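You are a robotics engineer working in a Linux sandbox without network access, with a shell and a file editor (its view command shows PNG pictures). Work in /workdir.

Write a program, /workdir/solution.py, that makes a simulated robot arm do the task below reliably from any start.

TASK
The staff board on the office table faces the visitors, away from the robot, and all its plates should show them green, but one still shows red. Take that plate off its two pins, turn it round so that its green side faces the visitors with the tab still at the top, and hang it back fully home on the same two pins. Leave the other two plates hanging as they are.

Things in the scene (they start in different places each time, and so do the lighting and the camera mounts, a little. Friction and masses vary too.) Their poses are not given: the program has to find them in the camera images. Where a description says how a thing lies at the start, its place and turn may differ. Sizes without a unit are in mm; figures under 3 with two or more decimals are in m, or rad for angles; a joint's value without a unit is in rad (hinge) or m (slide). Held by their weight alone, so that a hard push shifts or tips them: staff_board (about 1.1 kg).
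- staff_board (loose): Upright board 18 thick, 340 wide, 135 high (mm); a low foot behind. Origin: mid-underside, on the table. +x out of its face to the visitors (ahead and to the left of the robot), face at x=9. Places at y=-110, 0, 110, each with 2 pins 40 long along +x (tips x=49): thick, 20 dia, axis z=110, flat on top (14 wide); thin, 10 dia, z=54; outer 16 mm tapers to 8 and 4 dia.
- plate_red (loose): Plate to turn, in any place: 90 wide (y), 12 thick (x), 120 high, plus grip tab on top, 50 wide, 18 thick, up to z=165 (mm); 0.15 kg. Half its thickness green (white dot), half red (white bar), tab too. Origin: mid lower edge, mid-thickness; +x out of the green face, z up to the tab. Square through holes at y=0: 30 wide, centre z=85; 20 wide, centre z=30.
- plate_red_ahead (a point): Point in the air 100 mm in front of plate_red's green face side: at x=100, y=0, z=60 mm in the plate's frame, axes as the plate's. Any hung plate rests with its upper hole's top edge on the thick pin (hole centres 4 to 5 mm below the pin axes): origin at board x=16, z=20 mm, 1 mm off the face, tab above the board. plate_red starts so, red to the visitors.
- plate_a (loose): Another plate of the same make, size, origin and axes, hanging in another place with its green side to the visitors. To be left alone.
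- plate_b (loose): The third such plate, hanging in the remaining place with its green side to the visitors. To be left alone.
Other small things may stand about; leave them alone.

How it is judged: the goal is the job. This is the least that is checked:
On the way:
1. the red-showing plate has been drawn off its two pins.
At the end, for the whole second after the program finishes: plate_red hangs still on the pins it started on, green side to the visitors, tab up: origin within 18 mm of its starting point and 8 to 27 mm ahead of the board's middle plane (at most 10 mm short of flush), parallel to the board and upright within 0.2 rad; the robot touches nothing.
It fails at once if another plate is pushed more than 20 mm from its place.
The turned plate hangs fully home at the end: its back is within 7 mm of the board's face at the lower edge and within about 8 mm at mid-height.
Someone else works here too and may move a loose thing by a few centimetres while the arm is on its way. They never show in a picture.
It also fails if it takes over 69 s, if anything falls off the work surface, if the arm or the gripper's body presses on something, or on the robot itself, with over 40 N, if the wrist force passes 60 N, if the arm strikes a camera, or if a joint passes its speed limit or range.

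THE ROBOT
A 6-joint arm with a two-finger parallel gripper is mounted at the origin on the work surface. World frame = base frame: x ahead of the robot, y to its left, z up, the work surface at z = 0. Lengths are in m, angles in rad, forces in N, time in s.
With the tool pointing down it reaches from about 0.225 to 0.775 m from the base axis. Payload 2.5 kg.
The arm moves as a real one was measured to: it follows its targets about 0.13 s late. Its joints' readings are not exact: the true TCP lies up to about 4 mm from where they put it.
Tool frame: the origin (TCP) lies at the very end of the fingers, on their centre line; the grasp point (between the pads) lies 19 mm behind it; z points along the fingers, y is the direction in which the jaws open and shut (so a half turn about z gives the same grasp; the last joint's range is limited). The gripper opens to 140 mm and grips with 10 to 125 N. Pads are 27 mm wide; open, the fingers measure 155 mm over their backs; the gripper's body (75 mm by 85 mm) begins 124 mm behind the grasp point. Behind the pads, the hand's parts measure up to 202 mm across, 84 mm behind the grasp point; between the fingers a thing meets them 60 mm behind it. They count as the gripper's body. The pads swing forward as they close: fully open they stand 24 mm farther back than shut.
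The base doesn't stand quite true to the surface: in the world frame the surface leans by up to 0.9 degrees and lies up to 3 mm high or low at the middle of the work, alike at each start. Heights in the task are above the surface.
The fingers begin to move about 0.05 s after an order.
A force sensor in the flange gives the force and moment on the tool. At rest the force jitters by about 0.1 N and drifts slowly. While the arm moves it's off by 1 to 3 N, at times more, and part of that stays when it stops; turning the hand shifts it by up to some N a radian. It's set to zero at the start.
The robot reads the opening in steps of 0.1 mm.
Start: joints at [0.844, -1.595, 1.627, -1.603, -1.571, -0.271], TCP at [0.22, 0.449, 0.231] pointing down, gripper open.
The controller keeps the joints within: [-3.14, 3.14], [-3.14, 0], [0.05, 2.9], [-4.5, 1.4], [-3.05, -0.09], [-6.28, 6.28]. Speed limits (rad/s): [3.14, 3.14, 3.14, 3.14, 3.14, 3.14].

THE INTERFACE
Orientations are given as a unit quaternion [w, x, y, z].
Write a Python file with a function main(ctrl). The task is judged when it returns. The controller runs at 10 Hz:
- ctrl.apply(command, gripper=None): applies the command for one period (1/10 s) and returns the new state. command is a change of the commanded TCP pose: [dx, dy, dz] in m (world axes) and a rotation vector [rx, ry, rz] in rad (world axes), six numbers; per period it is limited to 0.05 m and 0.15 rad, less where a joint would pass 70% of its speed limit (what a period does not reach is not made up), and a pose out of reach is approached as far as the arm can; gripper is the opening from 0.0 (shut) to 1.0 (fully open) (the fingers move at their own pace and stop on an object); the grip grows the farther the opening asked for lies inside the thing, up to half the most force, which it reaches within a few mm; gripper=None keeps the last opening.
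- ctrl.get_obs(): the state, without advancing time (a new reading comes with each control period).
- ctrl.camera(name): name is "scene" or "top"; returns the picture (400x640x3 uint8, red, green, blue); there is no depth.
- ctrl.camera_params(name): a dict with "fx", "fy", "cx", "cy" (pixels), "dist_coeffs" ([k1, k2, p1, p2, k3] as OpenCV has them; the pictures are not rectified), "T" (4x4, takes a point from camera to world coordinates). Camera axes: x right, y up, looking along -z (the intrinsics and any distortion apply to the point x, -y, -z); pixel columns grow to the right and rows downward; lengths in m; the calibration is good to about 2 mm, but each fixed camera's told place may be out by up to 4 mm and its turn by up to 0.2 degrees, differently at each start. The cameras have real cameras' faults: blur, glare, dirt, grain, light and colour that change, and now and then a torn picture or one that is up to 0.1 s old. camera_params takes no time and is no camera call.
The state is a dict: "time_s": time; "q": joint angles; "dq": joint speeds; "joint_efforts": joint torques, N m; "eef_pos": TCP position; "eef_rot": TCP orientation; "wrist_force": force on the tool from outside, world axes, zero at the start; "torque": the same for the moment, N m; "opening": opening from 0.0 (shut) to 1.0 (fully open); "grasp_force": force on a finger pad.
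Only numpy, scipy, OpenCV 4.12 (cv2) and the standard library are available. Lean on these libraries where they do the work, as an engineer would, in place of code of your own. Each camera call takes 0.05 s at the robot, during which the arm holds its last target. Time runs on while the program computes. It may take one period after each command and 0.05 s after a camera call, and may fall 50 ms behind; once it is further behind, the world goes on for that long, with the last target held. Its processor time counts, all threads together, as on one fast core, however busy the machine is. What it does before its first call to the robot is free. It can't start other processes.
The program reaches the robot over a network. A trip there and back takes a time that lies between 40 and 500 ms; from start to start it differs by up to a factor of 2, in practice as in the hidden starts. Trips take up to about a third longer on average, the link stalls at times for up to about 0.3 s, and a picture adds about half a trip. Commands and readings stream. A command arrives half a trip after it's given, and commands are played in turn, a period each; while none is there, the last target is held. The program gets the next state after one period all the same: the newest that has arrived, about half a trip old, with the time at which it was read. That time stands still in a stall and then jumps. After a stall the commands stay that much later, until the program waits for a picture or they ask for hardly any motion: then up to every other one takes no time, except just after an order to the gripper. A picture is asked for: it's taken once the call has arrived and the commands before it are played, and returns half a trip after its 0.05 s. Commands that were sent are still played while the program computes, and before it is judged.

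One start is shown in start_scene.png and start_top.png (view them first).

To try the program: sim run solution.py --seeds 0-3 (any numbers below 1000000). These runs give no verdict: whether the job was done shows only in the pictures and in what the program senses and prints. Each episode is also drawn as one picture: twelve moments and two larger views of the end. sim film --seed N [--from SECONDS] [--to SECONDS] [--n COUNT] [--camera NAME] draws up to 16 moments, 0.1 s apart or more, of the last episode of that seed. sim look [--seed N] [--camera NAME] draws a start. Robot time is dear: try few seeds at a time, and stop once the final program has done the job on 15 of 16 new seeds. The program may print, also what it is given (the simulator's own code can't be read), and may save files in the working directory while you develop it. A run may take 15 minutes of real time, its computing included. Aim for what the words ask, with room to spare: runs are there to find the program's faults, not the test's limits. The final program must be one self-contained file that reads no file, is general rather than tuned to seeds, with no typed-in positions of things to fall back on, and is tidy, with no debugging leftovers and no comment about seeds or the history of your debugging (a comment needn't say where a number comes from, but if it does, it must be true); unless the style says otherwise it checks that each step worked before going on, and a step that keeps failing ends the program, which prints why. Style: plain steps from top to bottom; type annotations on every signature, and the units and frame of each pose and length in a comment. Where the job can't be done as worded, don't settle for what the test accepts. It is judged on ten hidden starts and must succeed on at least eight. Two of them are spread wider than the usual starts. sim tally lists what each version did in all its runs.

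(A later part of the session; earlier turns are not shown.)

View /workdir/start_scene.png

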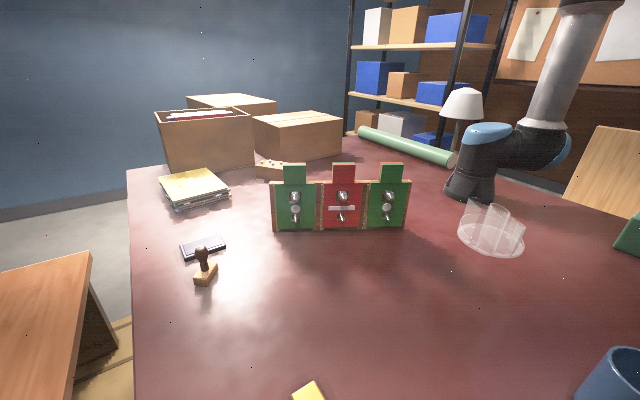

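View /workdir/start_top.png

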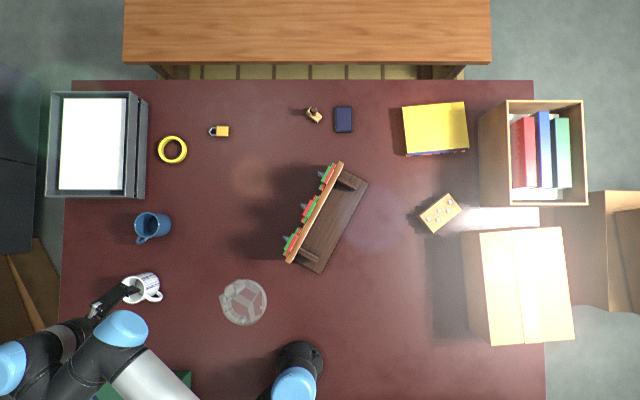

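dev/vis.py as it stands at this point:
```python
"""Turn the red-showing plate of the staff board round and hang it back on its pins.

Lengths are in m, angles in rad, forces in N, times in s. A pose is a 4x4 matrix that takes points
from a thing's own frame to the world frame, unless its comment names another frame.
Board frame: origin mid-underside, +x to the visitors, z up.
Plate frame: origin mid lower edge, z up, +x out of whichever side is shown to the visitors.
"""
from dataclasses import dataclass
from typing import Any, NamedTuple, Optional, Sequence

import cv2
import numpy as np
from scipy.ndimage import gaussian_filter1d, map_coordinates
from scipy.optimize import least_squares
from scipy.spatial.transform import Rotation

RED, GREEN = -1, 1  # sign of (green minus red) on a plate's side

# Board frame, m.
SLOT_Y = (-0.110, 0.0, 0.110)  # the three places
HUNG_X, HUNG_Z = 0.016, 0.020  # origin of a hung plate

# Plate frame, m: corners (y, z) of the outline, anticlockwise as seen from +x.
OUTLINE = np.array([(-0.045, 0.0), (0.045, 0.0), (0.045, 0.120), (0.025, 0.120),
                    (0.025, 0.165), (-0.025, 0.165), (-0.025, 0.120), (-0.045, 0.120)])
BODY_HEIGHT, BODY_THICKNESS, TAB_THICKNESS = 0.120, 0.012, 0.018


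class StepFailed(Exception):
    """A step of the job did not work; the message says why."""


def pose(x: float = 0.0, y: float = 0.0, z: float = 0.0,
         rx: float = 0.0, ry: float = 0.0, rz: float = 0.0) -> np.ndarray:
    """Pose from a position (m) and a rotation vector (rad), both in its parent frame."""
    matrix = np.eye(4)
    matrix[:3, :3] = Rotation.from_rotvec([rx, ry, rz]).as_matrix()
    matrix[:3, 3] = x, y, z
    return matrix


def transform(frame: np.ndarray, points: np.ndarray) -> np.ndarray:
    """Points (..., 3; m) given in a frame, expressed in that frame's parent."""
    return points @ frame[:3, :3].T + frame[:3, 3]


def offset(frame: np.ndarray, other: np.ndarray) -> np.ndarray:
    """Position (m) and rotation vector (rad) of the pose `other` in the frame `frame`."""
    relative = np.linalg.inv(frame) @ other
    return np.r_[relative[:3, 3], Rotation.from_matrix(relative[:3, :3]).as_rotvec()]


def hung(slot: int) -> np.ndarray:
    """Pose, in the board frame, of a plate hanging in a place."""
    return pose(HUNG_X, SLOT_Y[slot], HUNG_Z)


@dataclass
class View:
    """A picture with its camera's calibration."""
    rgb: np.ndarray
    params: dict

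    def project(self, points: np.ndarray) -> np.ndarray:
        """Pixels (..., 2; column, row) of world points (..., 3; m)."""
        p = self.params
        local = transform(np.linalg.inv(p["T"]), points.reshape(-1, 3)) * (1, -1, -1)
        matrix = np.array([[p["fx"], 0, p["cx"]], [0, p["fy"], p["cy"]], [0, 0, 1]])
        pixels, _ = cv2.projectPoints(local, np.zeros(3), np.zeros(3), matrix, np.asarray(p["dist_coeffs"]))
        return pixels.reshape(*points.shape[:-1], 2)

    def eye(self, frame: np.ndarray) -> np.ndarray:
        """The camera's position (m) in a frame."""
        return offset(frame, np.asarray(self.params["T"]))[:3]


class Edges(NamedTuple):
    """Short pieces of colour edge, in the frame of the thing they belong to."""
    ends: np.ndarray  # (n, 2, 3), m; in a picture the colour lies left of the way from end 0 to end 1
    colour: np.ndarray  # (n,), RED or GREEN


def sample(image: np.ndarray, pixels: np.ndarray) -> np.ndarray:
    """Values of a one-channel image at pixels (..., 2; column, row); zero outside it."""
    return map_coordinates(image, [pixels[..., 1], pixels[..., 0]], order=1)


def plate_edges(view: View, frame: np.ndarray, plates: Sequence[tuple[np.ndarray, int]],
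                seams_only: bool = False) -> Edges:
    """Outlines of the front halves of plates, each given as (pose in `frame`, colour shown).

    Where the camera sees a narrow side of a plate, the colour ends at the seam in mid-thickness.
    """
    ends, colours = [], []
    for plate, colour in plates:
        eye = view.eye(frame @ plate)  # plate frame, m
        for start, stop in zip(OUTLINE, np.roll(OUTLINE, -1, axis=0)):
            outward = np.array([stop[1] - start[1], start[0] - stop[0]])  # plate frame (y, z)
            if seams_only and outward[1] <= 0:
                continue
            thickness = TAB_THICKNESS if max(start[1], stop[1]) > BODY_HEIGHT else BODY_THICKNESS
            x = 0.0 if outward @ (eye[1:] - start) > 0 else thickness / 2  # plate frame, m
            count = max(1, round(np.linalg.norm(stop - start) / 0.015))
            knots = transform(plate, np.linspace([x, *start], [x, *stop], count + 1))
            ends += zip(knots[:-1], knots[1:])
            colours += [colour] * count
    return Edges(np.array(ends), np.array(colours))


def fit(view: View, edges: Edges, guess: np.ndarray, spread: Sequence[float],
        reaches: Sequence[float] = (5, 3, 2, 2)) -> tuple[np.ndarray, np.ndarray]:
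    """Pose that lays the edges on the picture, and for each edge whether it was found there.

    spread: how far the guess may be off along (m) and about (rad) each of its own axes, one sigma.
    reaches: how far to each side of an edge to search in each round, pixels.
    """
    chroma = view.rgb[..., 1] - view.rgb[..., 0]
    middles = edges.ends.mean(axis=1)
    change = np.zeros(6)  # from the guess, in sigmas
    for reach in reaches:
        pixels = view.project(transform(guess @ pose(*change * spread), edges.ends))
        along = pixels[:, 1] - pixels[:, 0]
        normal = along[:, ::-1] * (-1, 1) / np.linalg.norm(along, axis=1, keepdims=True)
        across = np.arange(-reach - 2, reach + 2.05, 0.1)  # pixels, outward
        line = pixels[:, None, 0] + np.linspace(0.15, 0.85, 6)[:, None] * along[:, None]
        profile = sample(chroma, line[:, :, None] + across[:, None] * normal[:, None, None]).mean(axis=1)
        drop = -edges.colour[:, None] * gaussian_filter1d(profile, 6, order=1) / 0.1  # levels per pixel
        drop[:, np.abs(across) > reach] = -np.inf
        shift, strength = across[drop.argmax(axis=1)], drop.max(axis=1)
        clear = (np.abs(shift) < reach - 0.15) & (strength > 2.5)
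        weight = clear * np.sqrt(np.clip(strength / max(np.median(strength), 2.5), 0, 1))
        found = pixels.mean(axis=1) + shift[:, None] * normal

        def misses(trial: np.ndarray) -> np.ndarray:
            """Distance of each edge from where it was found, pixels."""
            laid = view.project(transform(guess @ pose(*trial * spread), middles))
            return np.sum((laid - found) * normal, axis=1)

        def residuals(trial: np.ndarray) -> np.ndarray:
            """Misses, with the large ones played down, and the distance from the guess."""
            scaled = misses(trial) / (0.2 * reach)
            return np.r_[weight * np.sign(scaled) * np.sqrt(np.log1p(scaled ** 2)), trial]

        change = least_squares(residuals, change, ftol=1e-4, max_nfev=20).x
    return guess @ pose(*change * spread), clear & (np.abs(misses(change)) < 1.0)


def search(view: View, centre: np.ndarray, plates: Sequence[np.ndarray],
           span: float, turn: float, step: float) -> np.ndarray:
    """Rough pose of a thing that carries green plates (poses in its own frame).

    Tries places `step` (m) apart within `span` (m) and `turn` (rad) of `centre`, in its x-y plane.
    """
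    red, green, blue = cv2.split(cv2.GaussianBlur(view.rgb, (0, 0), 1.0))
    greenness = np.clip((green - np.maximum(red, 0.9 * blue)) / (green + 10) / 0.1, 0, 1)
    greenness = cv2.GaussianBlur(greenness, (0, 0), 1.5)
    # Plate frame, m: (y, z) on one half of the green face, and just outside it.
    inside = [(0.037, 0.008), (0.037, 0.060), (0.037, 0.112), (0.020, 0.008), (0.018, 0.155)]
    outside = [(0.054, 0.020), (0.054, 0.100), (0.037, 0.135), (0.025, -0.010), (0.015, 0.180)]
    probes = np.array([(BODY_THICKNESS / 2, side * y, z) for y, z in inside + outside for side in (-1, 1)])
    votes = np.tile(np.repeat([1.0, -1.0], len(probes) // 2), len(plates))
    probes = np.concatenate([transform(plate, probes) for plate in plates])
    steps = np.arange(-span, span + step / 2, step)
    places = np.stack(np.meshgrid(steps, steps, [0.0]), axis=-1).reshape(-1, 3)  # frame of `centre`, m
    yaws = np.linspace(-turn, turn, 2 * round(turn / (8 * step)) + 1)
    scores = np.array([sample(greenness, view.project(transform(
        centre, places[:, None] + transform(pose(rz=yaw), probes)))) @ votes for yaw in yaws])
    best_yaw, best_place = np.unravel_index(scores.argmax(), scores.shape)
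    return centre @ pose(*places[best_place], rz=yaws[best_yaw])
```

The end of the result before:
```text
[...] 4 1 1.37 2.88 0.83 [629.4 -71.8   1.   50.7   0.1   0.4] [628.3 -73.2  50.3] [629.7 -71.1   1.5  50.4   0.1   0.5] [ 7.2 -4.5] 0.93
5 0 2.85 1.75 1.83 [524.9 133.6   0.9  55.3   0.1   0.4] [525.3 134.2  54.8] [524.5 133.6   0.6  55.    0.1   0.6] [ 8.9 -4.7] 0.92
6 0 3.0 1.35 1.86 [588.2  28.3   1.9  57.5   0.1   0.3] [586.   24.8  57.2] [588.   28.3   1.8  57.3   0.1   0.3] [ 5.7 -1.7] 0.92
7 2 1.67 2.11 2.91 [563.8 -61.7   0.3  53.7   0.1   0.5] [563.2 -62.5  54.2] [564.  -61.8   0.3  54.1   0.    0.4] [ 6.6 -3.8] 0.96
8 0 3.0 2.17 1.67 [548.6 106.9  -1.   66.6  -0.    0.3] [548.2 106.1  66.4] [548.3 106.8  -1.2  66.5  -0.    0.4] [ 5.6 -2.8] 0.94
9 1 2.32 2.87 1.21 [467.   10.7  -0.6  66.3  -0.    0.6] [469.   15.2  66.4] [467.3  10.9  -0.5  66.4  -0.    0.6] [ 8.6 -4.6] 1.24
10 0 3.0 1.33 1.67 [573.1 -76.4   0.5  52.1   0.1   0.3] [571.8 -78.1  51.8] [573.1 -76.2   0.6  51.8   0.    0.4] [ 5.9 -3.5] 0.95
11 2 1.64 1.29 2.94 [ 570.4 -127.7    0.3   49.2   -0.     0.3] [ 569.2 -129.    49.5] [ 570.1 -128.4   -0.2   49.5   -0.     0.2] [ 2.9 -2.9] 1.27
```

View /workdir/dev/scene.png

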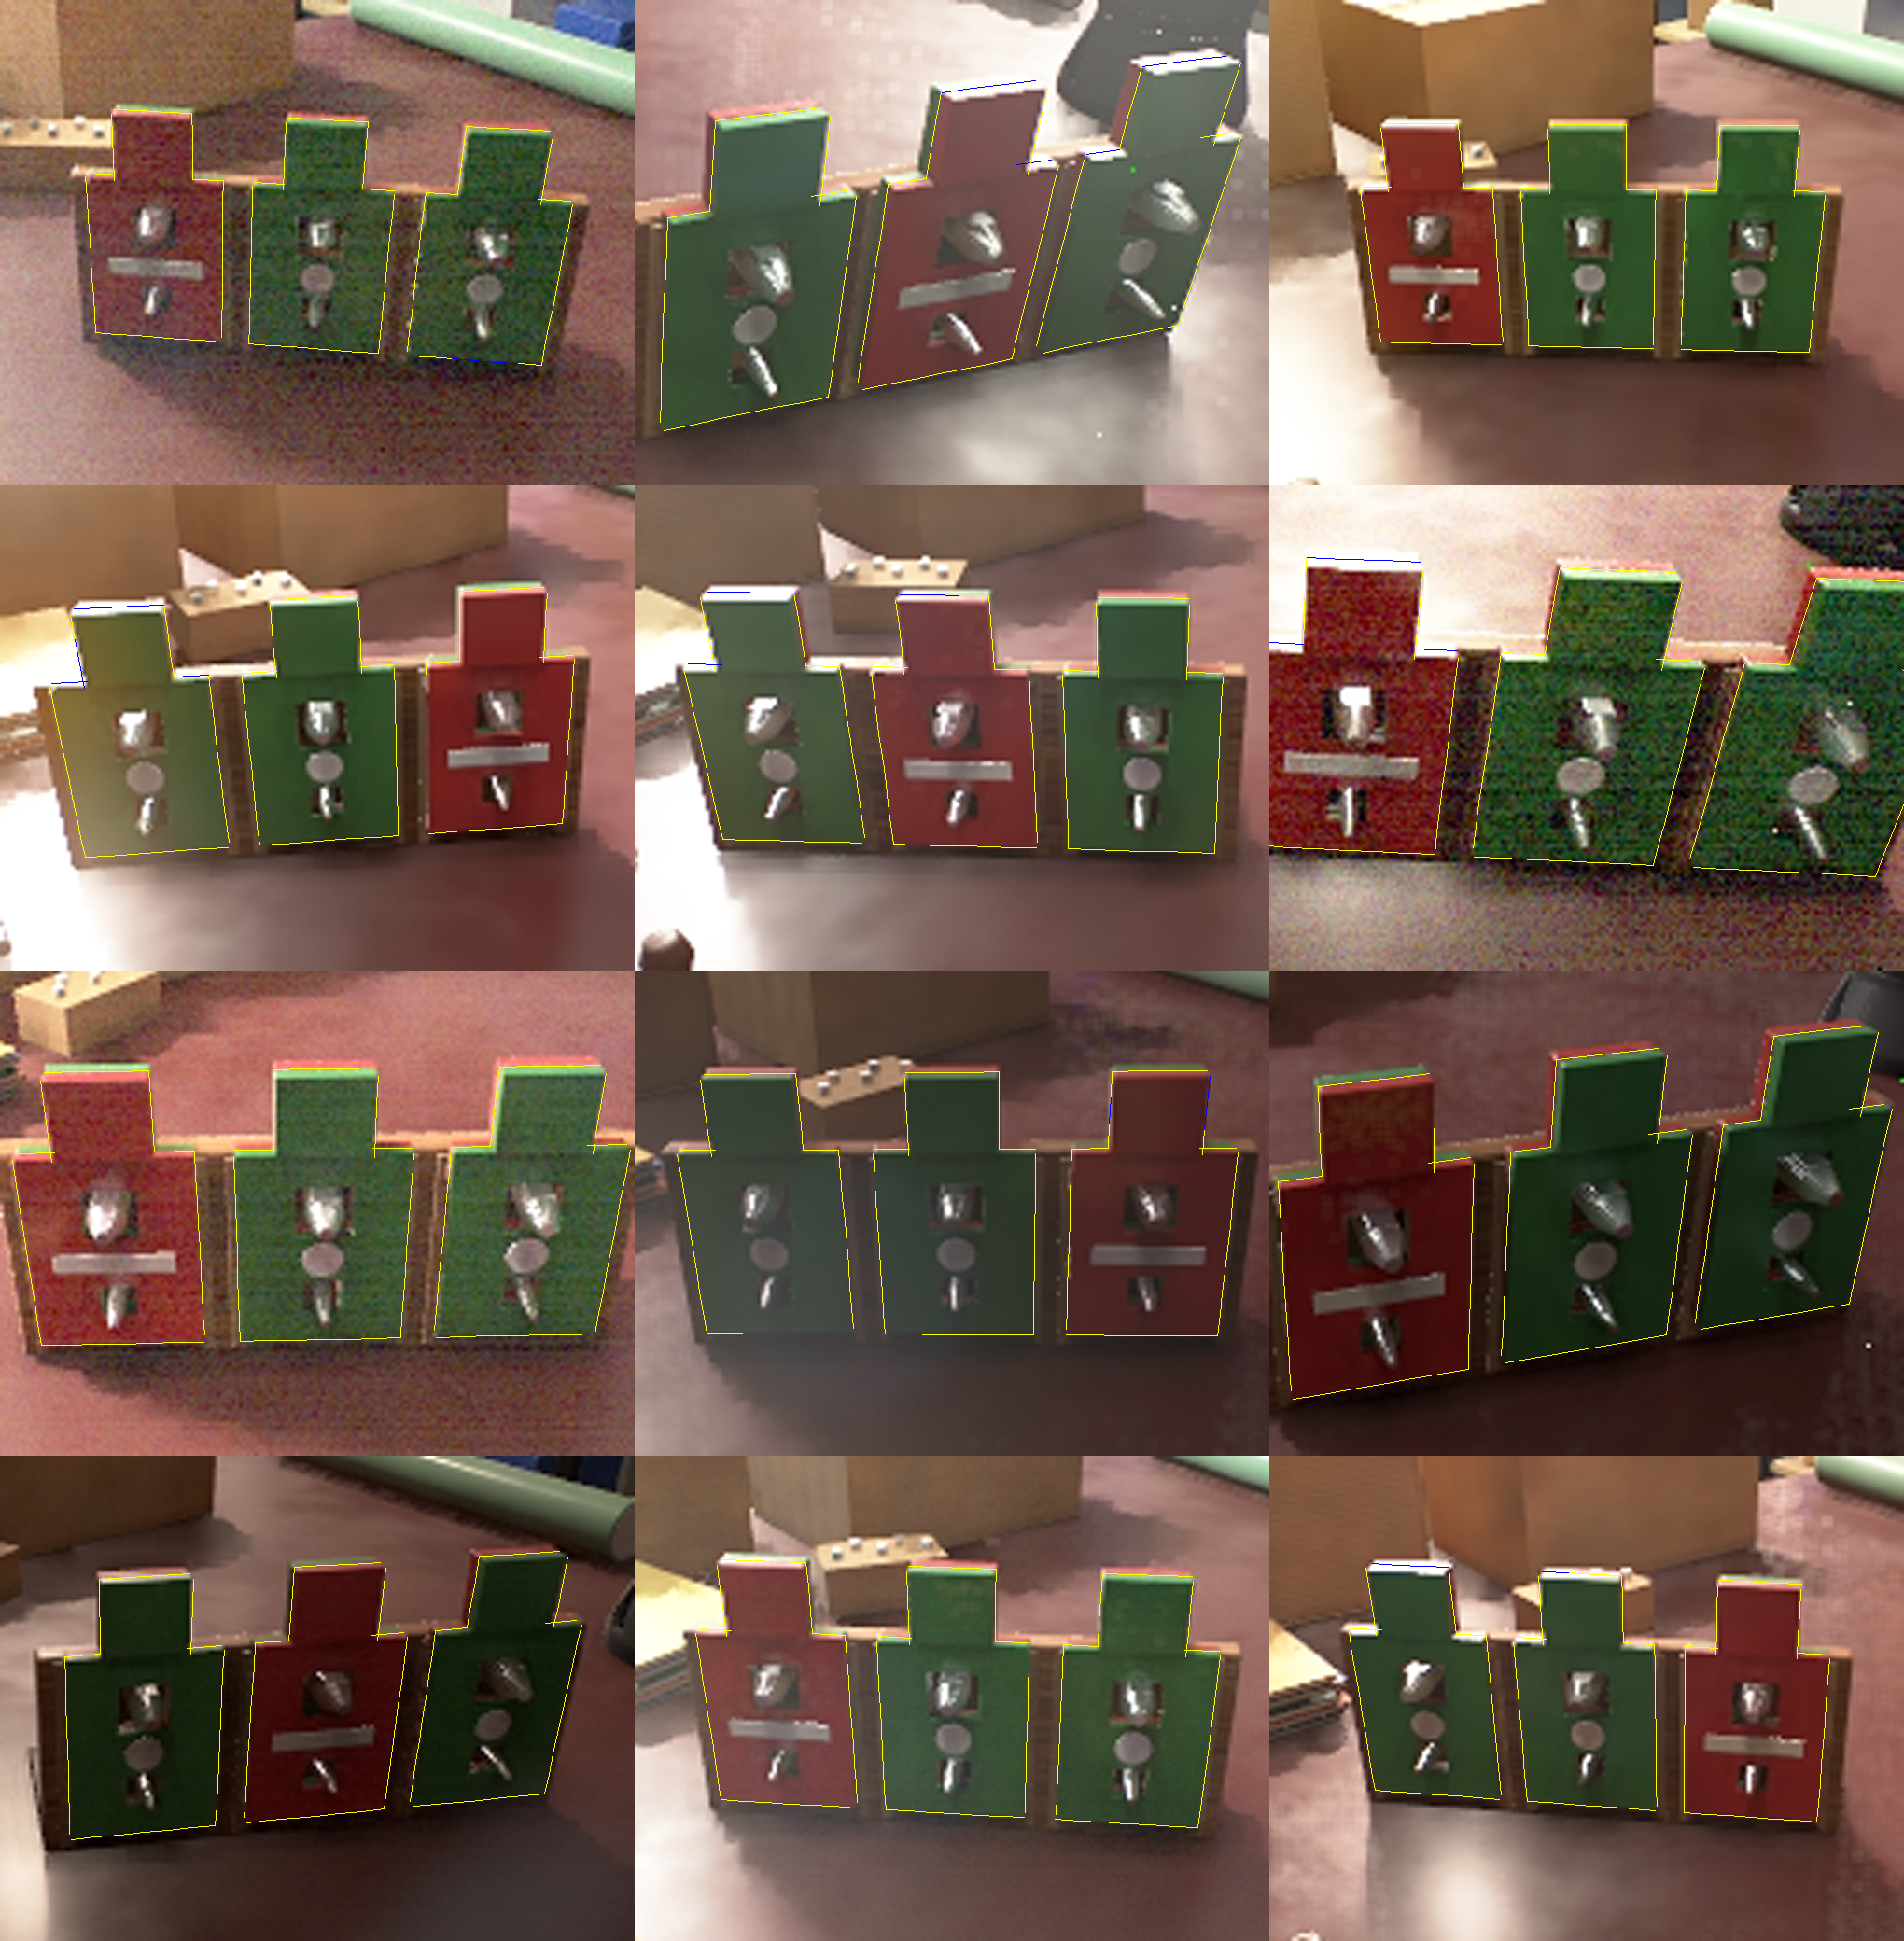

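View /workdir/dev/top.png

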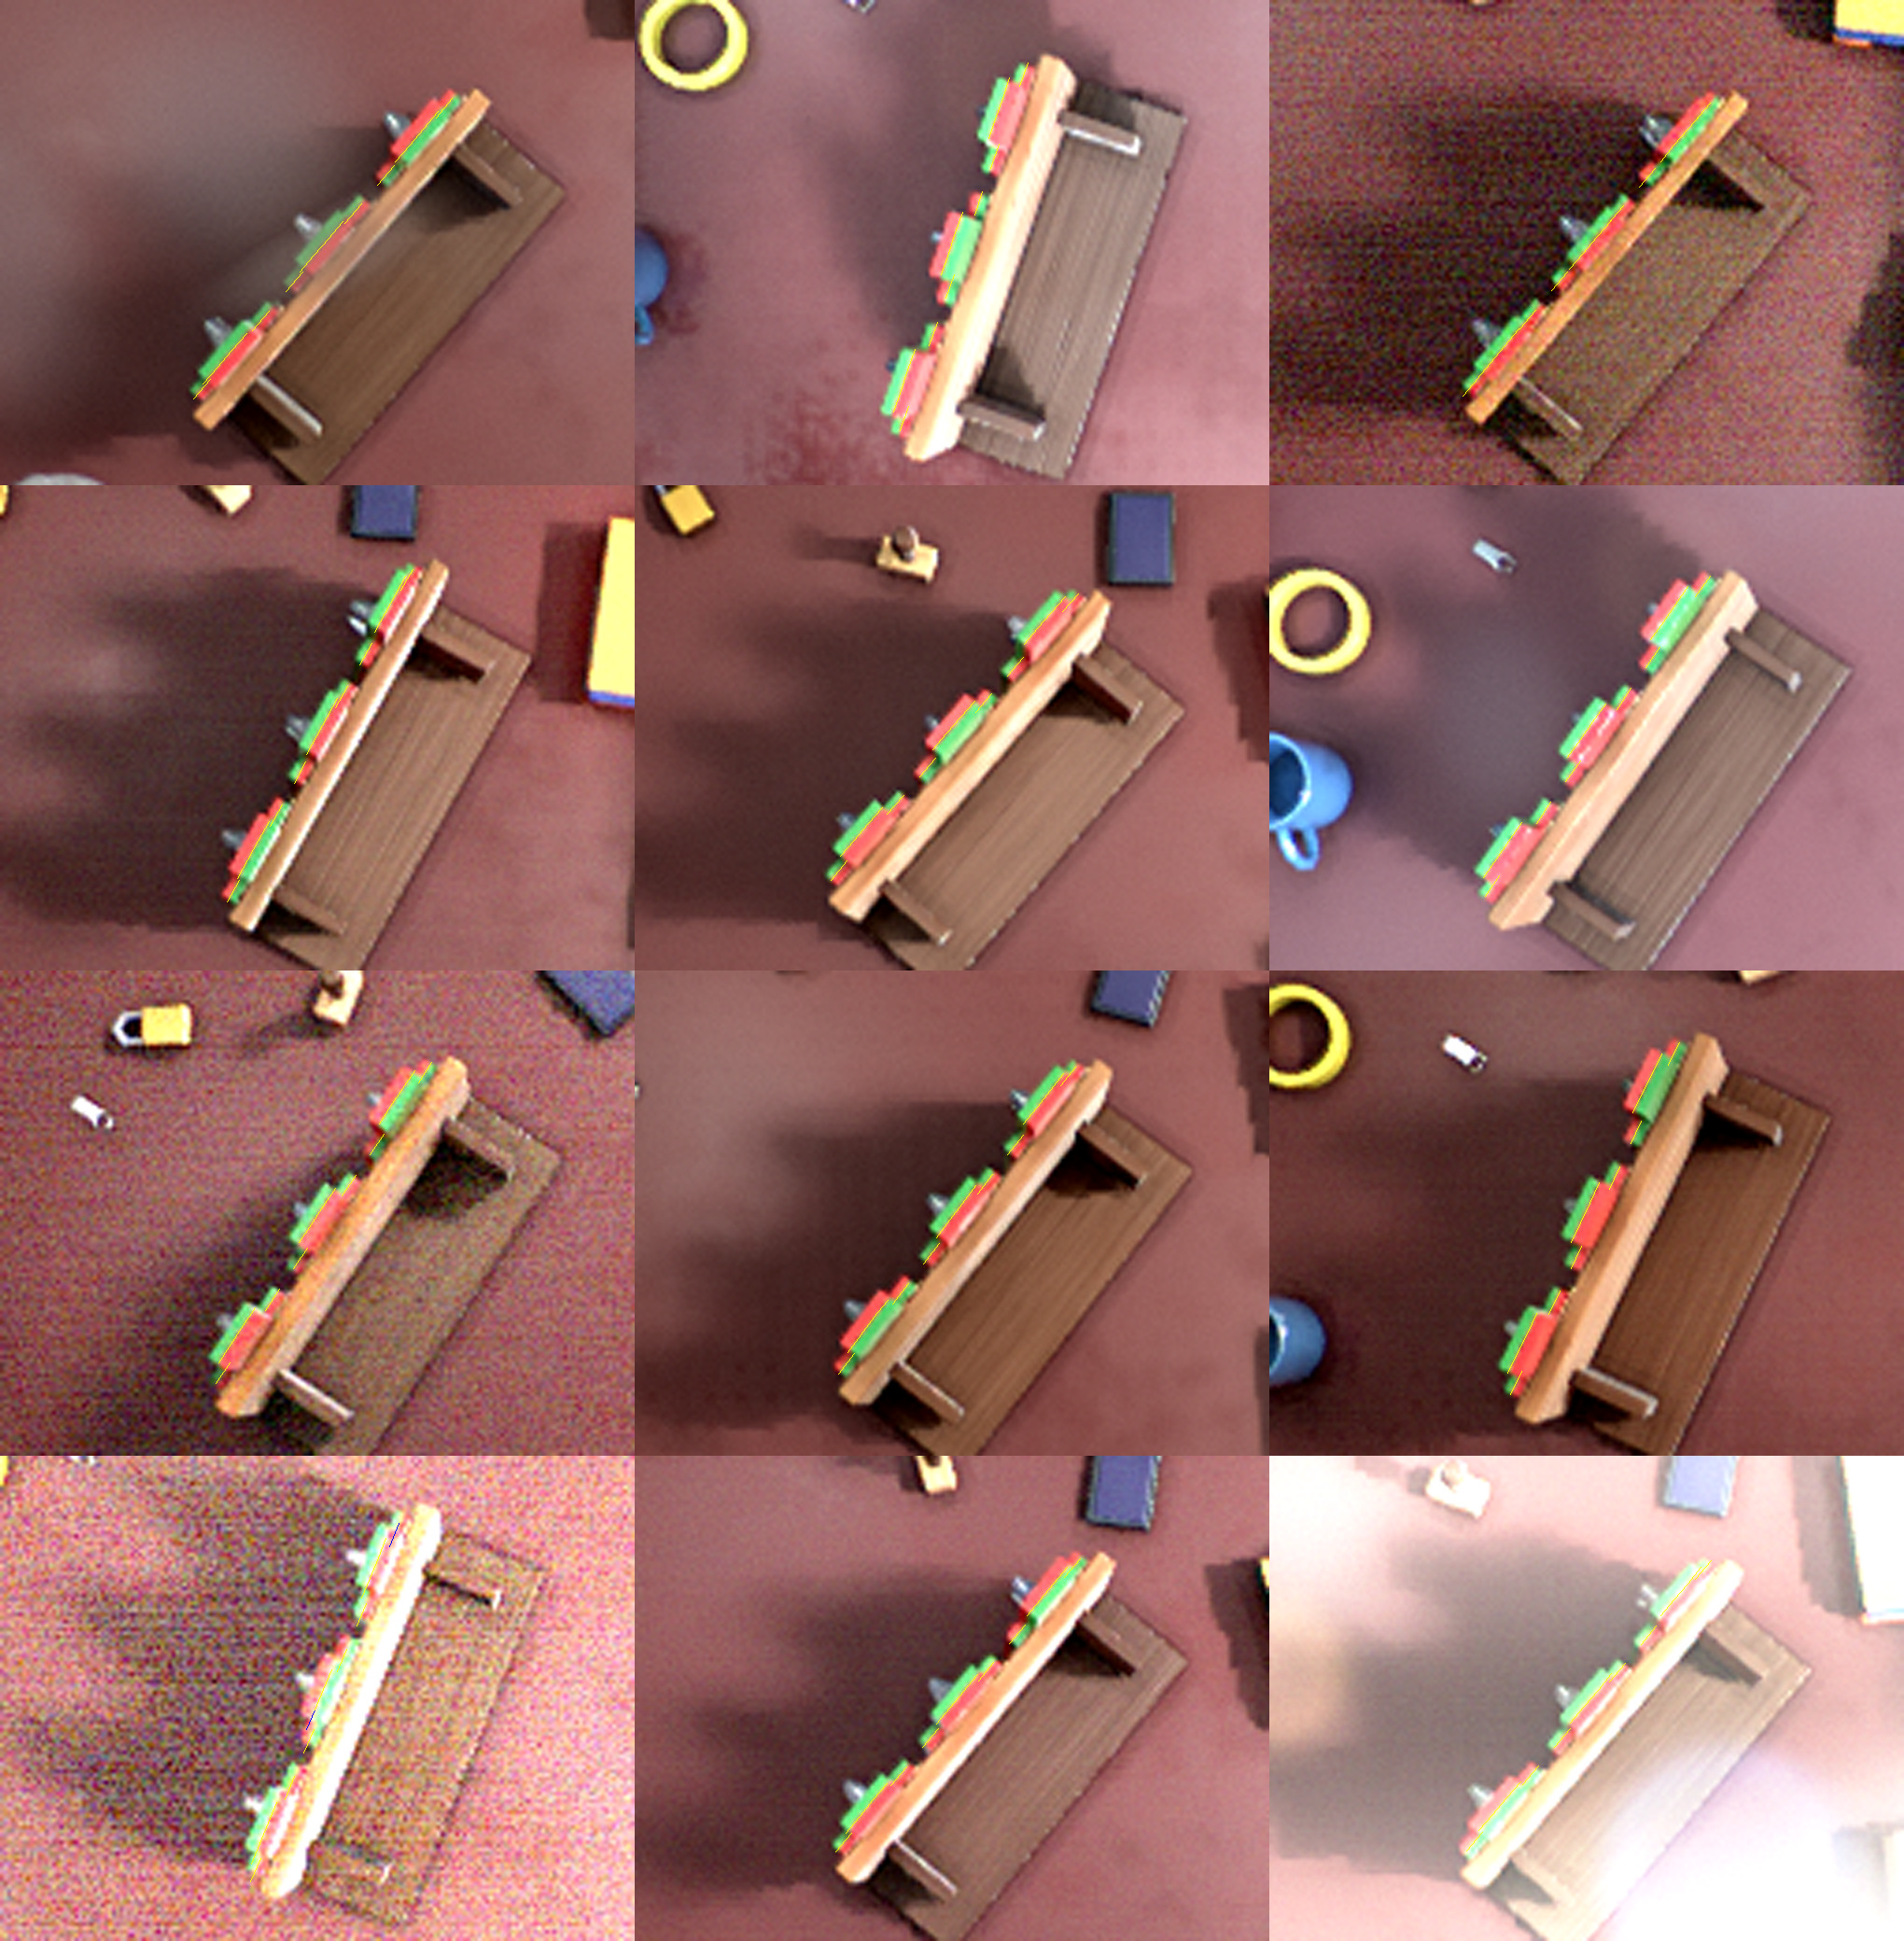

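```bash
cd /workdir; python3 - <<'E'
s=open('dev/vis.py').read()
s=s.replace('''HUNG_X, HUNG_Z = 0.016, 0.020  # origin of a hung plate
''','''HUNG_X, HUNG_Z = 0.016, 0.020  # origin of a hung plate
FLUSH_X = 0.015  # origin of a plate whose back touches the board
THREADED_X = 0.024  # origin of a plate that is past the pins' tapers
CLEAR_X = 0.068  # origin of a plate that is clear of the pins' tips
FREE_Z = 0.0245  # origin of a plate whose holes are centred on the pins
TURN_Z = 0.170  # origin of a plate that turns above the board and the things on the table
GRASP_X, GRASP_Z = 0.019, 0.152  # TCP on the tab; a little ahead, so closing doesn't press on the board
HOVER_Z = 0.225  # TCP above the tabs
''')
s=s.replace('''0.120, 0.012, 0.018
''','''0.120, 0.012, 0.018

FULL_GAP, OPEN_GAP = 0.140, 0.100  # between the pads, m: fully open, and on the way to the tab
FIXED = 1e-6  # spread (m or rad) of a coordinate that a fit must not change
TRIES = 3
''')
s=s.replace('''def pose(x''','''# ---------------------------------------------------------------- geometry

def pose(x''').replace('''@dataclass
class View''','''# ---------------------------------------------------------------- seeing

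@dataclass
class View''')
s+='''

def look(ctrl: Any, camera: str = "scene") -> View:
    """Median of three pictures, against grain and torn frames."""
    pictures = [ctrl.camera(camera) for _ in range(3)]
    return View(np.median(pictures, axis=0).astype(np.float32), ctrl.camera_params(camera))


@dataclass
class Board:
    """What is known of the staff board."""
    pose: np.ndarray  # world frame, as the scene camera has it
    slot: int  # place of the plate to turn
    top_shift: float  # how much farther along the board's x the top camera has it, m

    def at(self, x: float, z: float) -> np.ndarray:
        """World pose, square to the board, at x and z (board frame, m) in line with the plate's pins."""
        return self.pose @ pose(x, SLOT_Y[self.slot], z)


def find_board(ctrl: Any) -> Board:
    """Search the workspace for the board, trying the red plate in each of the three places."""
    workspace = pose(x=0.46, rz=np.pi / 4)  # world frame: middle of the arm's reach, facing ahead and left
    for _ in range(TRIES):
        top, scene = look(ctrl, "top"), look(ctrl)
        candidates = []
        for slot in range(3):
            plates = [(hung(k), RED if k == slot else GREEN) for k in range(3)]
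            greens = [hung(k) for k in range(3) if k != slot]
            rough = search(scene, workspace, greens, span=0.36, turn=1.0, step=0.02)
            rough = search(scene, rough, greens, span=0.04, turn=0.3, step=0.005)
            edges = plate_edges(scene, rough, plates)
            seen, found = fit(scene, edges, rough, (0.02, 0.02, 0.003, 0.01, 0.003, 0.1))
            seams = plate_edges(top, seen, plates, seams_only=True)
            above, found_above = fit(top, seams, seen, (0.01, FIXED, FIXED, FIXED, FIXED, 0.02))
            shift, *_, yaw = offset(seen, above) * (found_above.mean() > 0.6)  # board frame, m and rad
            support = min(found[edges.colour == RED].mean(), found[edges.colour == GREEN].mean())
            if support > 0.55:
                candidates.append((support + found_above.mean(), Board(seen @ pose(rz=yaw / 2), slot, shift)))
        if candidates:
            return max(candidates, key=lambda candidate: candidate[0])[1]
    raise StepFailed("no board with one red and two green plates is to be seen")


def follow_board(view: View, board: Board) -> float:
    """Update the board's place on the table from the other two plates; returns how far the pins moved, m."""
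    greens = [hung(k) for k in range(3) if k != board.slot]
    fits = []
    for guess in (board.pose, search(view, board.pose, greens, span=0.072, turn=0.3, step=0.008)):
        edges = plate_edges(view, guess, [(plate, GREEN) for plate in greens])
        seen, found = fit(view, edges, guess, (0.01, 0.01, FIXED, FIXED, FIXED, 0.05))
        fits.append((found.mean(), seen))
    support, seen = max(fits, key=lambda result: result[0])
    if support < 0.5:
        raise StepFailed("the two green plates can no longer be seen on the board")
    before = board.at(HUNG_X, HUNG_Z)
    board.pose = seen
    return float(np.linalg.norm(offset(before, board.at(HUNG_X, HUNG_Z))[:3]))


def find_plate(view: View, guess: np.ndarray, colour: int, spread: Sequence[float]) -> Optional[np.ndarray]:
    """World pose of a plate showing `colour` near the world pose `guess`, or None; spread as in `fit`."""
    edges = plate_edges(view, guess, [(np.eye(4), colour)])
    fits = [fit(view, edges, guess, spread, reaches) for reaches in ((4, 3, 2, 2), (12, 6, 3, 2, 2))]
    seen, found = max(fits, key=lambda result: result[1].mean())
    return seen if found.mean() > 0.4 else None


# ---------------------------------------------------------------- moving

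class Arm:
    """Straight, smooth moves of the TCP, and the gripper."""

    def __init__(self, ctrl: Any) -> None:
        self.ctrl = ctrl
        self.state = ctrl.get_obs()
        self.target = self.reading()  # commanded TCP pose, world frame

    def reading(self) -> np.ndarray:
        """World pose of the TCP by the joints' readings."""
        rotation = Rotation.from_quat(self.state["eef_rot"], scalar_first=True)
        return pose(*self.state["eef_pos"], *rotation.as_rotvec())

    def step(self, target: np.ndarray, gap: Optional[float] = None) -> None:
        """Command a nearby world pose of the TCP, and a gap between the pads (m), for one period."""
        turn = Rotation.from_matrix(target[:3, :3] @ self.target[:3, :3].T).as_rotvec()
        command = np.r_[target[:3, 3] - self.target[:3, 3], turn]
        self.state = self.ctrl.apply(command, None if gap is None else gap / FULL_GAP)
        self.target = target

    def settle(self) -> None:
        """Wait until the arm rests at its target."""
        for _ in range(25):
            self.step(self.target)
            error = offset(self.target, self.reading())  # tool frame, m and rad
            arrived = np.linalg.norm(error[:3]) < 0.002 and np.linalg.norm(error[3:]) < 0.01
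            if arrived and np.abs(self.state["dq"]).max() < 0.02:
                return
        raise StepFailed(f"the arm stays {1000 * np.linalg.norm(error[:3]):.0f} mm short of its target")

    def move(self, goal: np.ndarray, speed: float, limit: float = 20.0) -> bool:
        """Move the TCP to a world pose, at up to `speed` (m/s) and 1.3 rad/s.

        Stops short and returns False if the wrist force changes by more than `limit` (N).
        """
        start, unloaded = self.target, self.state["wrist_force"]
        way = offset(start, goal)  # tool frame, m and rad
        duration = 1.5 * max(np.linalg.norm(way[:3]) / speed, np.linalg.norm(way[3:]) / 1.3, 0.2)
        for t in np.linspace(0, 1, int(np.ceil(duration * 10)) + 1)[1:]:
            self.step(start @ pose(*way * t * t * (3 - 2 * t)))
            if np.linalg.norm(self.state["wrist_force"] - unloaded) > limit:
                self.move(self.reading(), speed=0.2, limit=np.inf)  # take back the commands still under way
                return False
        self.settle()
        return bool(np.linalg.norm(self.state["wrist_force"] - unloaded) <= limit)

    def touch(self, direction: np.ndarray, distance: float, force: float) -> bool:
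        """Creep along a world direction for up to `distance` (m); True if `force` (N) pushes back."""
        forces = []
        for _ in range(3):
            self.step(self.target)
            forces.append(self.state["wrist_force"])
        start, unloaded = self.target, np.mean(forces, axis=0)
        for gone in np.r_[np.arange(0.0, distance, 0.0002), [distance] * 4]:  # m
            self.step(pose(*direction * gone) @ start)
            if (unloaded - self.state["wrist_force"]) @ direction > force:
                felt_at = (self.state["eef_pos"] - start[:3, 3]) @ direction  # m
                self.move(pose(*direction * (felt_at - 0.0003)) @ start, speed=0.02)
                return True
        return False

    def gap(self) -> float:
        """Gap between the pads, m."""
        return self.state["opening"] * FULL_GAP

    def set_gap(self, gap: float, speed: float = 1.0) -> None:
        """Order a gap between the pads (m), at up to `speed` (m/s), and wait for the fingers to stop."""
        periods = int(abs(gap - self.gap()) / speed * 10) + 1
        for order in np.linspace(self.gap(), gap, periods + 1)[1:]:
            self.step(self.target, order)
        for _ in range(20):
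            if abs(self.gap() - gap) < 0.002 or (gap < self.gap() and self.state["grasp_force"] > 30):
                return
            self.step(self.target)


def require(worked: bool, otherwise: str) -> None:
    """End the job with the given reason unless a step worked."""
    if not worked:
        raise StepFailed(otherwise)


def over_tab(arm: Arm, board: Board, z: float) -> np.ndarray:
    """World pose of the TCP at height z (board frame, m) over the tab, jaws across its thickness."""
    down = board.at(GRASP_X + board.top_shift / 2, z) @ pose(rx=np.pi)
    options = [down @ pose(rz=angle) for angle in (-np.pi / 2, np.pi / 2)]
    return min(options, key=lambda option: np.linalg.norm(offset(arm.target, option)[3:]))


@dataclass
class Held:
    """The plate in the gripper."""
    arm: Arm
    in_tool: np.ndarray  # the plate's pose, tool frame

    def pose(self) -> np.ndarray:
        """The plate's world pose."""
        return self.arm.target @ self.in_tool

    def is_at(self, plate: np.ndarray) -> None:
        """Take note of the plate's world pose."""
        self.in_tool = np.linalg.inv(self.arm.target) @ plate

    def carry(self, goal: np.ndarray, speed: float, limit: float) -> bool:
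        """Move the plate to a world pose; otherwise as `Arm.move`."""
        return self.arm.move(goal @ np.linalg.inv(self.in_tool), speed, limit)


# ---------------------------------------------------------------- the steps

def straddle_tab(arm: Arm, board: Board) -> bool:
    """Bring the open fingers down on both sides of the tab, following the board if it is moved."""
    for z, speed, limit in ((HOVER_Z, 0.3, 20.0), (GRASP_Z, 0.08, 8.0)):
        for _ in range(TRIES):
            if not arm.move(over_tab(arm, board, z), speed, limit):
                return False
            if follow_board(look(arm.ctrl), board) < 0.003:
                break
        else:
            return False
    return True


def let_go(arm: Arm, board: Board) -> None:
    """Open the fingers gently and lift them clear of the tabs."""
    arm.set_gap(max(arm.gap(), TAB_THICKNESS + 0.010), speed=0.02)
    arm.set_gap(OPEN_GAP)
    require(arm.gap() > OPEN_GAP - 0.010, "the gripper does not open")
    rise = board.at(HUNG_X, HOVER_Z)[2, 3] - arm.target[2, 3]  # world z, m
    require(arm.move(pose(z=rise) @ arm.target, speed=0.15), "the hand caught on something on its way up")


def grasp_tab(arm: Arm, board: Board, colour: int) -> Held:
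    """Grip the tab of the hanging plate, which shows `colour`, and see where that has put the plate."""
    for _ in range(TRIES):
        if straddle_tab(arm, board):
            arm.set_gap(TAB_THICKNESS + 0.022)
            arm.set_gap(TAB_THICKNESS - 0.010, speed=0.025)
            if abs(arm.gap() - TAB_THICKNESS) < 0.004:
                view = look(arm.ctrl)
                moved = follow_board(view, board)  # m
                plate = find_plate(view, board.at(GRASP_X, HUNG_Z), colour,
                                   (0.006, 0.003, 0.0003, 0.01, FIXED, FIXED))
                if plate is not None and moved < 0.008:
                    return Held(arm, np.linalg.inv(arm.target) @ plate)
        print("No good grip on the tab.")
        let_go(arm, board)
    raise StepFailed("the tab could not be gripped")


def draw_off(held: Held, board: Board) -> None:
    """Lift the plate's weight off the pins, draw it straight off them, and see that the board stayed behind."""
    x = offset(board.pose, held.pose())[0]  # board frame, m
    require(held.carry(board.at(x + 0.001, FREE_Z), speed=0.015, limit=15.0), "the plate won't lift off its pin")
    for _ in range(TRIES):
        free = held.carry(board.at(CLEAR_X, FREE_Z), speed=0.04, limit=6.0)
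        follow_board(look(held.arm.ctrl), board)
        if free and offset(board.pose, held.pose())[0] > CLEAR_X - 0.006:
            return
        print("The plate is not clear of its pins yet.")
    raise StepFailed("the plate sticks on its pins")


def turn_round(held: Held, board: Board) -> None:
    """Raise the plate and give it half a turn about the board's upright through the TCP."""
    arm = held.arm
    require(held.carry(board.at(CLEAR_X, TURN_Z), speed=0.2, limit=12.0), "the plate met something on its way up")
    plate, start = held.pose(), arm.target
    upright = start[:3, :3].T @ board.pose[:3, 2]  # tool frame
    angle = np.copysign(np.pi - 1e-4, arm.state["q"][5])  # rad; takes the last joint away from its limit
    require(arm.move(start @ pose(0, 0, 0, *upright * angle), speed=0.2), "the plate met something as it turned")
    require(abs(arm.gap() - TAB_THICKNESS) < 0.004, "the plate slipped out of the gripper")
    held.is_at(plate)


def line_up(held: Held, board: Board, x: float) -> None:
    """Centre the holes on the pins by sight, with the green-showing plate at x (board frame, m)."""
    for _ in range(2 * TRIES):
        view = look(held.arm.ctrl)
        follow_board(view, board)
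        plate = find_plate(view, held.pose(), GREEN, (0.0015, 0.01, 0.0005, 0.02, FIXED, FIXED))
        if plate is None:
            continue
        held.is_at(plate)
        error = offset(board.at(x, FREE_Z), plate)  # board frame, m and rad
        free = held.carry(board.at(x, FREE_Z), speed=0.04, limit=8.0)
        if free and np.linalg.norm(error[:3]) < 0.0025 and np.linalg.norm(error[3:]) < 0.025:
            return
    raise StepFailed("the plate could not be seen green and in line with its pins")


def thread_on(held: Held, board: Board) -> None:
    """Bring the turned plate down in front of its pins and slide it onto them."""
    follow_board(look(held.arm.ctrl), board)
    for z in (TURN_Z, FREE_Z):
        require(held.carry(board.at(CLEAR_X, z), speed=0.12, limit=8.0), "the plate met something on its way down")
    for _ in range(TRIES):
        line_up(held, board, CLEAR_X)
        if held.carry(board.at(THREADED_X, FREE_Z), speed=0.03, limit=5.0):
            if follow_board(look(held.arm.ctrl), board) < 0.005:
                return
        print("The plate caught on a pin.")
        require(held.carry(board.at(CLEAR_X, FREE_Z), speed=0.03, limit=20.0), "the plate is jammed on its pins")
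    raise StepFailed("the plate won't go onto its pins")


def push_home(held: Held, board: Board) -> None:
    """Slide the plate back until it touches the board's face, then set it down on the thick pin."""
    for _ in range(TRIES):
        line_up(held, board, THREADED_X)
        free = held.carry(board.at(FLUSH_X + 0.003, FREE_Z), speed=0.015, limit=5.0)
        if free and held.arm.touch(-board.pose[:3, 0], distance=0.006, force=2.0):
            lowered = held.pose() @ pose(z=HUNG_Z - FREE_Z + 0.0005)
            require(held.carry(lowered, speed=0.008, limit=15.0), "the plate could not be set down on its pin")
            return
        print("The board's face was not felt where it was seen.")
    raise StepFailed("the plate does not come home against the board")


def hangs_home(ctrl: Any, board: Board) -> bool:
    """Whether the plate, which must be on its pins and show green, is also close against the board."""
    for _ in range(TRIES):
        view = look(ctrl)
        follow_board(view, board)
        flush = board.at(FLUSH_X, HUNG_Z)
        plate = find_plate(view, flush, GREEN, (0.01, 0.004, 0.0002, 0.02, FIXED, FIXED))
        if plate is not None:
            gap, aside = offset(flush, plate)[:2]  # board frame, m
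            print(f"The plate shows green, {1000 * gap:.1f} mm off the face, {1000 * aside:.1f} mm off centre.")
            return gap < 0.004
    raise StepFailed("the plate is not to be seen hanging green on its pins")


def main(ctrl: Any) -> None:
    """Do the job, or print why it could not be done."""
    cv2.setNumThreads(1)
    arm = Arm(ctrl)
    try:
        board = find_board(ctrl)
        arm.step(arm.target, OPEN_GAP)
        held = grasp_tab(arm, board, RED)
        draw_off(held, board)
        turn_round(held, board)
        thread_on(held, board)
        push_home(held, board)
        let_go(arm, board)
        if not hangs_home(ctrl, board):
            push_home(grasp_tab(arm, board, GREEN), board)
            let_go(arm, board)
            require(hangs_home(ctrl, board), "the plate hangs on its pins, but not fully home")
        print("Done.")
    except StepFailed as reason:
        print(f"Stopped: {reason}.")
'''
open('solution.py','w').write(s)
E
cat > dev/wrap.py <<'E'

import pickle as _pk
np.set_printoptions(precision=1,suppress=True,linewidth=200)
_L={'obs':[],'ev':[],'views':[]}
class _C:
    def __init__(s,c): s.c=c
    def apply(s,cmd,gripper=None):
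        o=s.c.apply(cmd,gripper); _L['obs'].append(dict(o,cmd=np.array(cmd),g=gripper)); return o
    def __getattr__(s,n): return getattr(s.c,n)
def _t(): return _L['obs'][-1]['time_s'] if _L['obs'] else 0
def _o(a,b): o=offset(a,b); return np.r_[o[:3]*1e3,np.degrees(o[3:])]
def _w(n):
    f=globals()[n]
    def g(*a,**k):
        _L['ev'].append((_t(),n)); return f(*a,**k)
    globals()[n]=g
for _n in 'grasp_tab draw_off turn_round thread_on line_up push_home let_go hangs_home'.split(): _w(_n)
_fb,_fp,_main,_fit=follow_board,find_plate,main,fit
_S=[]
def fit(*a,**k):
    r=_fit(*a,**k); _S.append(round(float(r[1].mean()),2)); return r
def follow_board(v,b):
    p=b.at(HUNG_X,HUNG_Z); _L.setdefault('b0',p); _L['b']=b; r=_fb(v,b)
    _L['views'].append(dict(t=_t(),rgb=v.rgb.astype(np.uint8),p=v.params,b=b.pose,slot=b.slot))
    print(f'{_t():5.1f} {_L["ev"][-1][1]:10s} board',_o(_L['b0'],b.at(HUNG_X,HUNG_Z))[[0,1,5]],_S[-2:]); return r
def find_plate(v,g,c,s):
    r=_fp(v,g,c,s); _L['views'][-1].update(plate=r,c=c)
    print('         plate',None if r is None else _o(_L['b'].at(0,0),r),_S[-2:]); return r
def main(ctrl):
    try: _main(_C(ctrl))
    finally:
        n='/workdir/data/r_%d.pkl'%int(ctrl.camera_params('top')['T'][0,3]*1e7); b=_L.pop('b',None)
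        _pk.dump(_L,open(n,'wb')); print(n, b and (b.slot,_o(np.eye(4),b.pose)))
E
cat solution.py dev/wrap.py > dev/run.py; time sim run dev/run.py --seeds 0-1
```

```text
seed 0: ran (40.76 s, 2.02 s of it while the program computed)
  peaks (forces smoothed over 0.04 s; joint_speed as a share of its limit): {'wrist_N': 3.15, 'joint_speed': 0.4}
  printed:
      6.1 grasp_tab  board [0.2 0.1 0.1] [0.97, 0.97]
      8.5 grasp_tab  board [-0.   0.2 -0.1] [0.98, 0.98]
     11.0 grasp_tab  board [-0.8  0.2 -0.3] [0.98, 0.98]
             plate [16.9 -0.6 19.9  0.2  0.   0. ] [0.94, 0.94]
     14.3 draw_off   board [-0.6  0.1 -0.3] [0.98, 0.98]
     20.5 thread_on  board [0.3 0.2 0.1] [0.97, 0.97]
     23.9 line_up    board [-0.3  0.2 -0. ] [1.0, 1.0]
             plate [68.7  6.  24.2  0.6  0.   0.2] [0.97, 0.97]
     25.3 line_up    board [-1.5  0.1 -0.4] [1.0, 1.0]
             plate [69.1  1.1 24.3  0.3  0.   0.4] [0.97, 0.97]
     29.0 line_up    board [-0.8  0.  -0.3] [0.97, 0.97]
     29.0 line_up    board [-0.1  0.   0. ] [0.97, 0.97]
             plate [22.1 -0.9 24.3 -0.4  0.  -0.5] [1.0, 1.0]
     38.7 hangs_home board [0.4 0.1 0.1] [0.98, 0.98]
             plate [14.2  0.7 20.   0.2  0.   0. ] [0.94, 0.94]
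    The plate shows green, -0.8 mm off the face, 0.7 mm off centre.
    Done.
    /workdir/data/r_4572213.pkl (0, array([455.8, -69.8,   3.8,   0.5,   0.3,  49.1]))
seed 1: ran (37.28 s, 2.13 s of it while the program computed)
  peaks (forces smoothed over 0.04 s; joint_speed as a share of its limit): {'wrist_N': 4.14, 'joint_speed': 0.4}
  printed:
      4.5 grasp_tab  board [-0.  -0.1 -0. ] [0.94, 0.94]
      6.8 grasp_tab  board [-0.1 -0.1 -0. ] [0.94, 0.94]
      9.1 grasp_tab  board [-0.1 -0.  -0. ] [0.94, 0.94]
             plate [18.9  0.3 20.   0.2 -0.   0. ] [0.94, 0.94]
     12.4 draw_off   board [-0.3 -0.1  0. ] [0.77, 0.77]
     18.4 thread_on  board [-0.1 -0.1 -0. ] [0.89, 0.89]
     21.7 line_up    board [-0.2 -0.1  0. ] [0.74, 0.74]
             plate [68.   3.3 24.3  0.1 -0.  -0. ] [0.85, 0.85]
     22.9 line_up    board [-0.2 -0.2 -0. ] [0.8, 0.8]
             plate [68.   0.3 24.4  0.   0.   0. ] [0.79, 0.79]
     26.5 line_up    board [-0.1 -0.1 -0. ] [0.94, 0.94]
     26.5 line_up    board [-0.1 -0.1 -0. ] [0.94, 0.94]
             plate [23.7  0.8 24.4  0.2  0.   0. ] [0.91, 0.91]
     35.3 hangs_home board [-0.4 -0.  -0.1] [0.94, 0.94]
             plate [15.2 -0.2 20.  -0.  -0.   0. ] [0.88, 0.88]
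    The plate shows green, 0.2 mm off the face, -0.2 mm off centre.
    Done.
    /workdir/data/r_4423646.pkl (1, array([462.9, 124.2,  -2.5,   0.5,   0.2,  70.5]))
seed 0 drawn, picture: /workdir/pics/film_14_0.png
seed 1 drawn, picture: /workdir/pics/film_14_1.png
2 run

real	1m6.732s
user	0m0.029s
sys	0m0.007s
```

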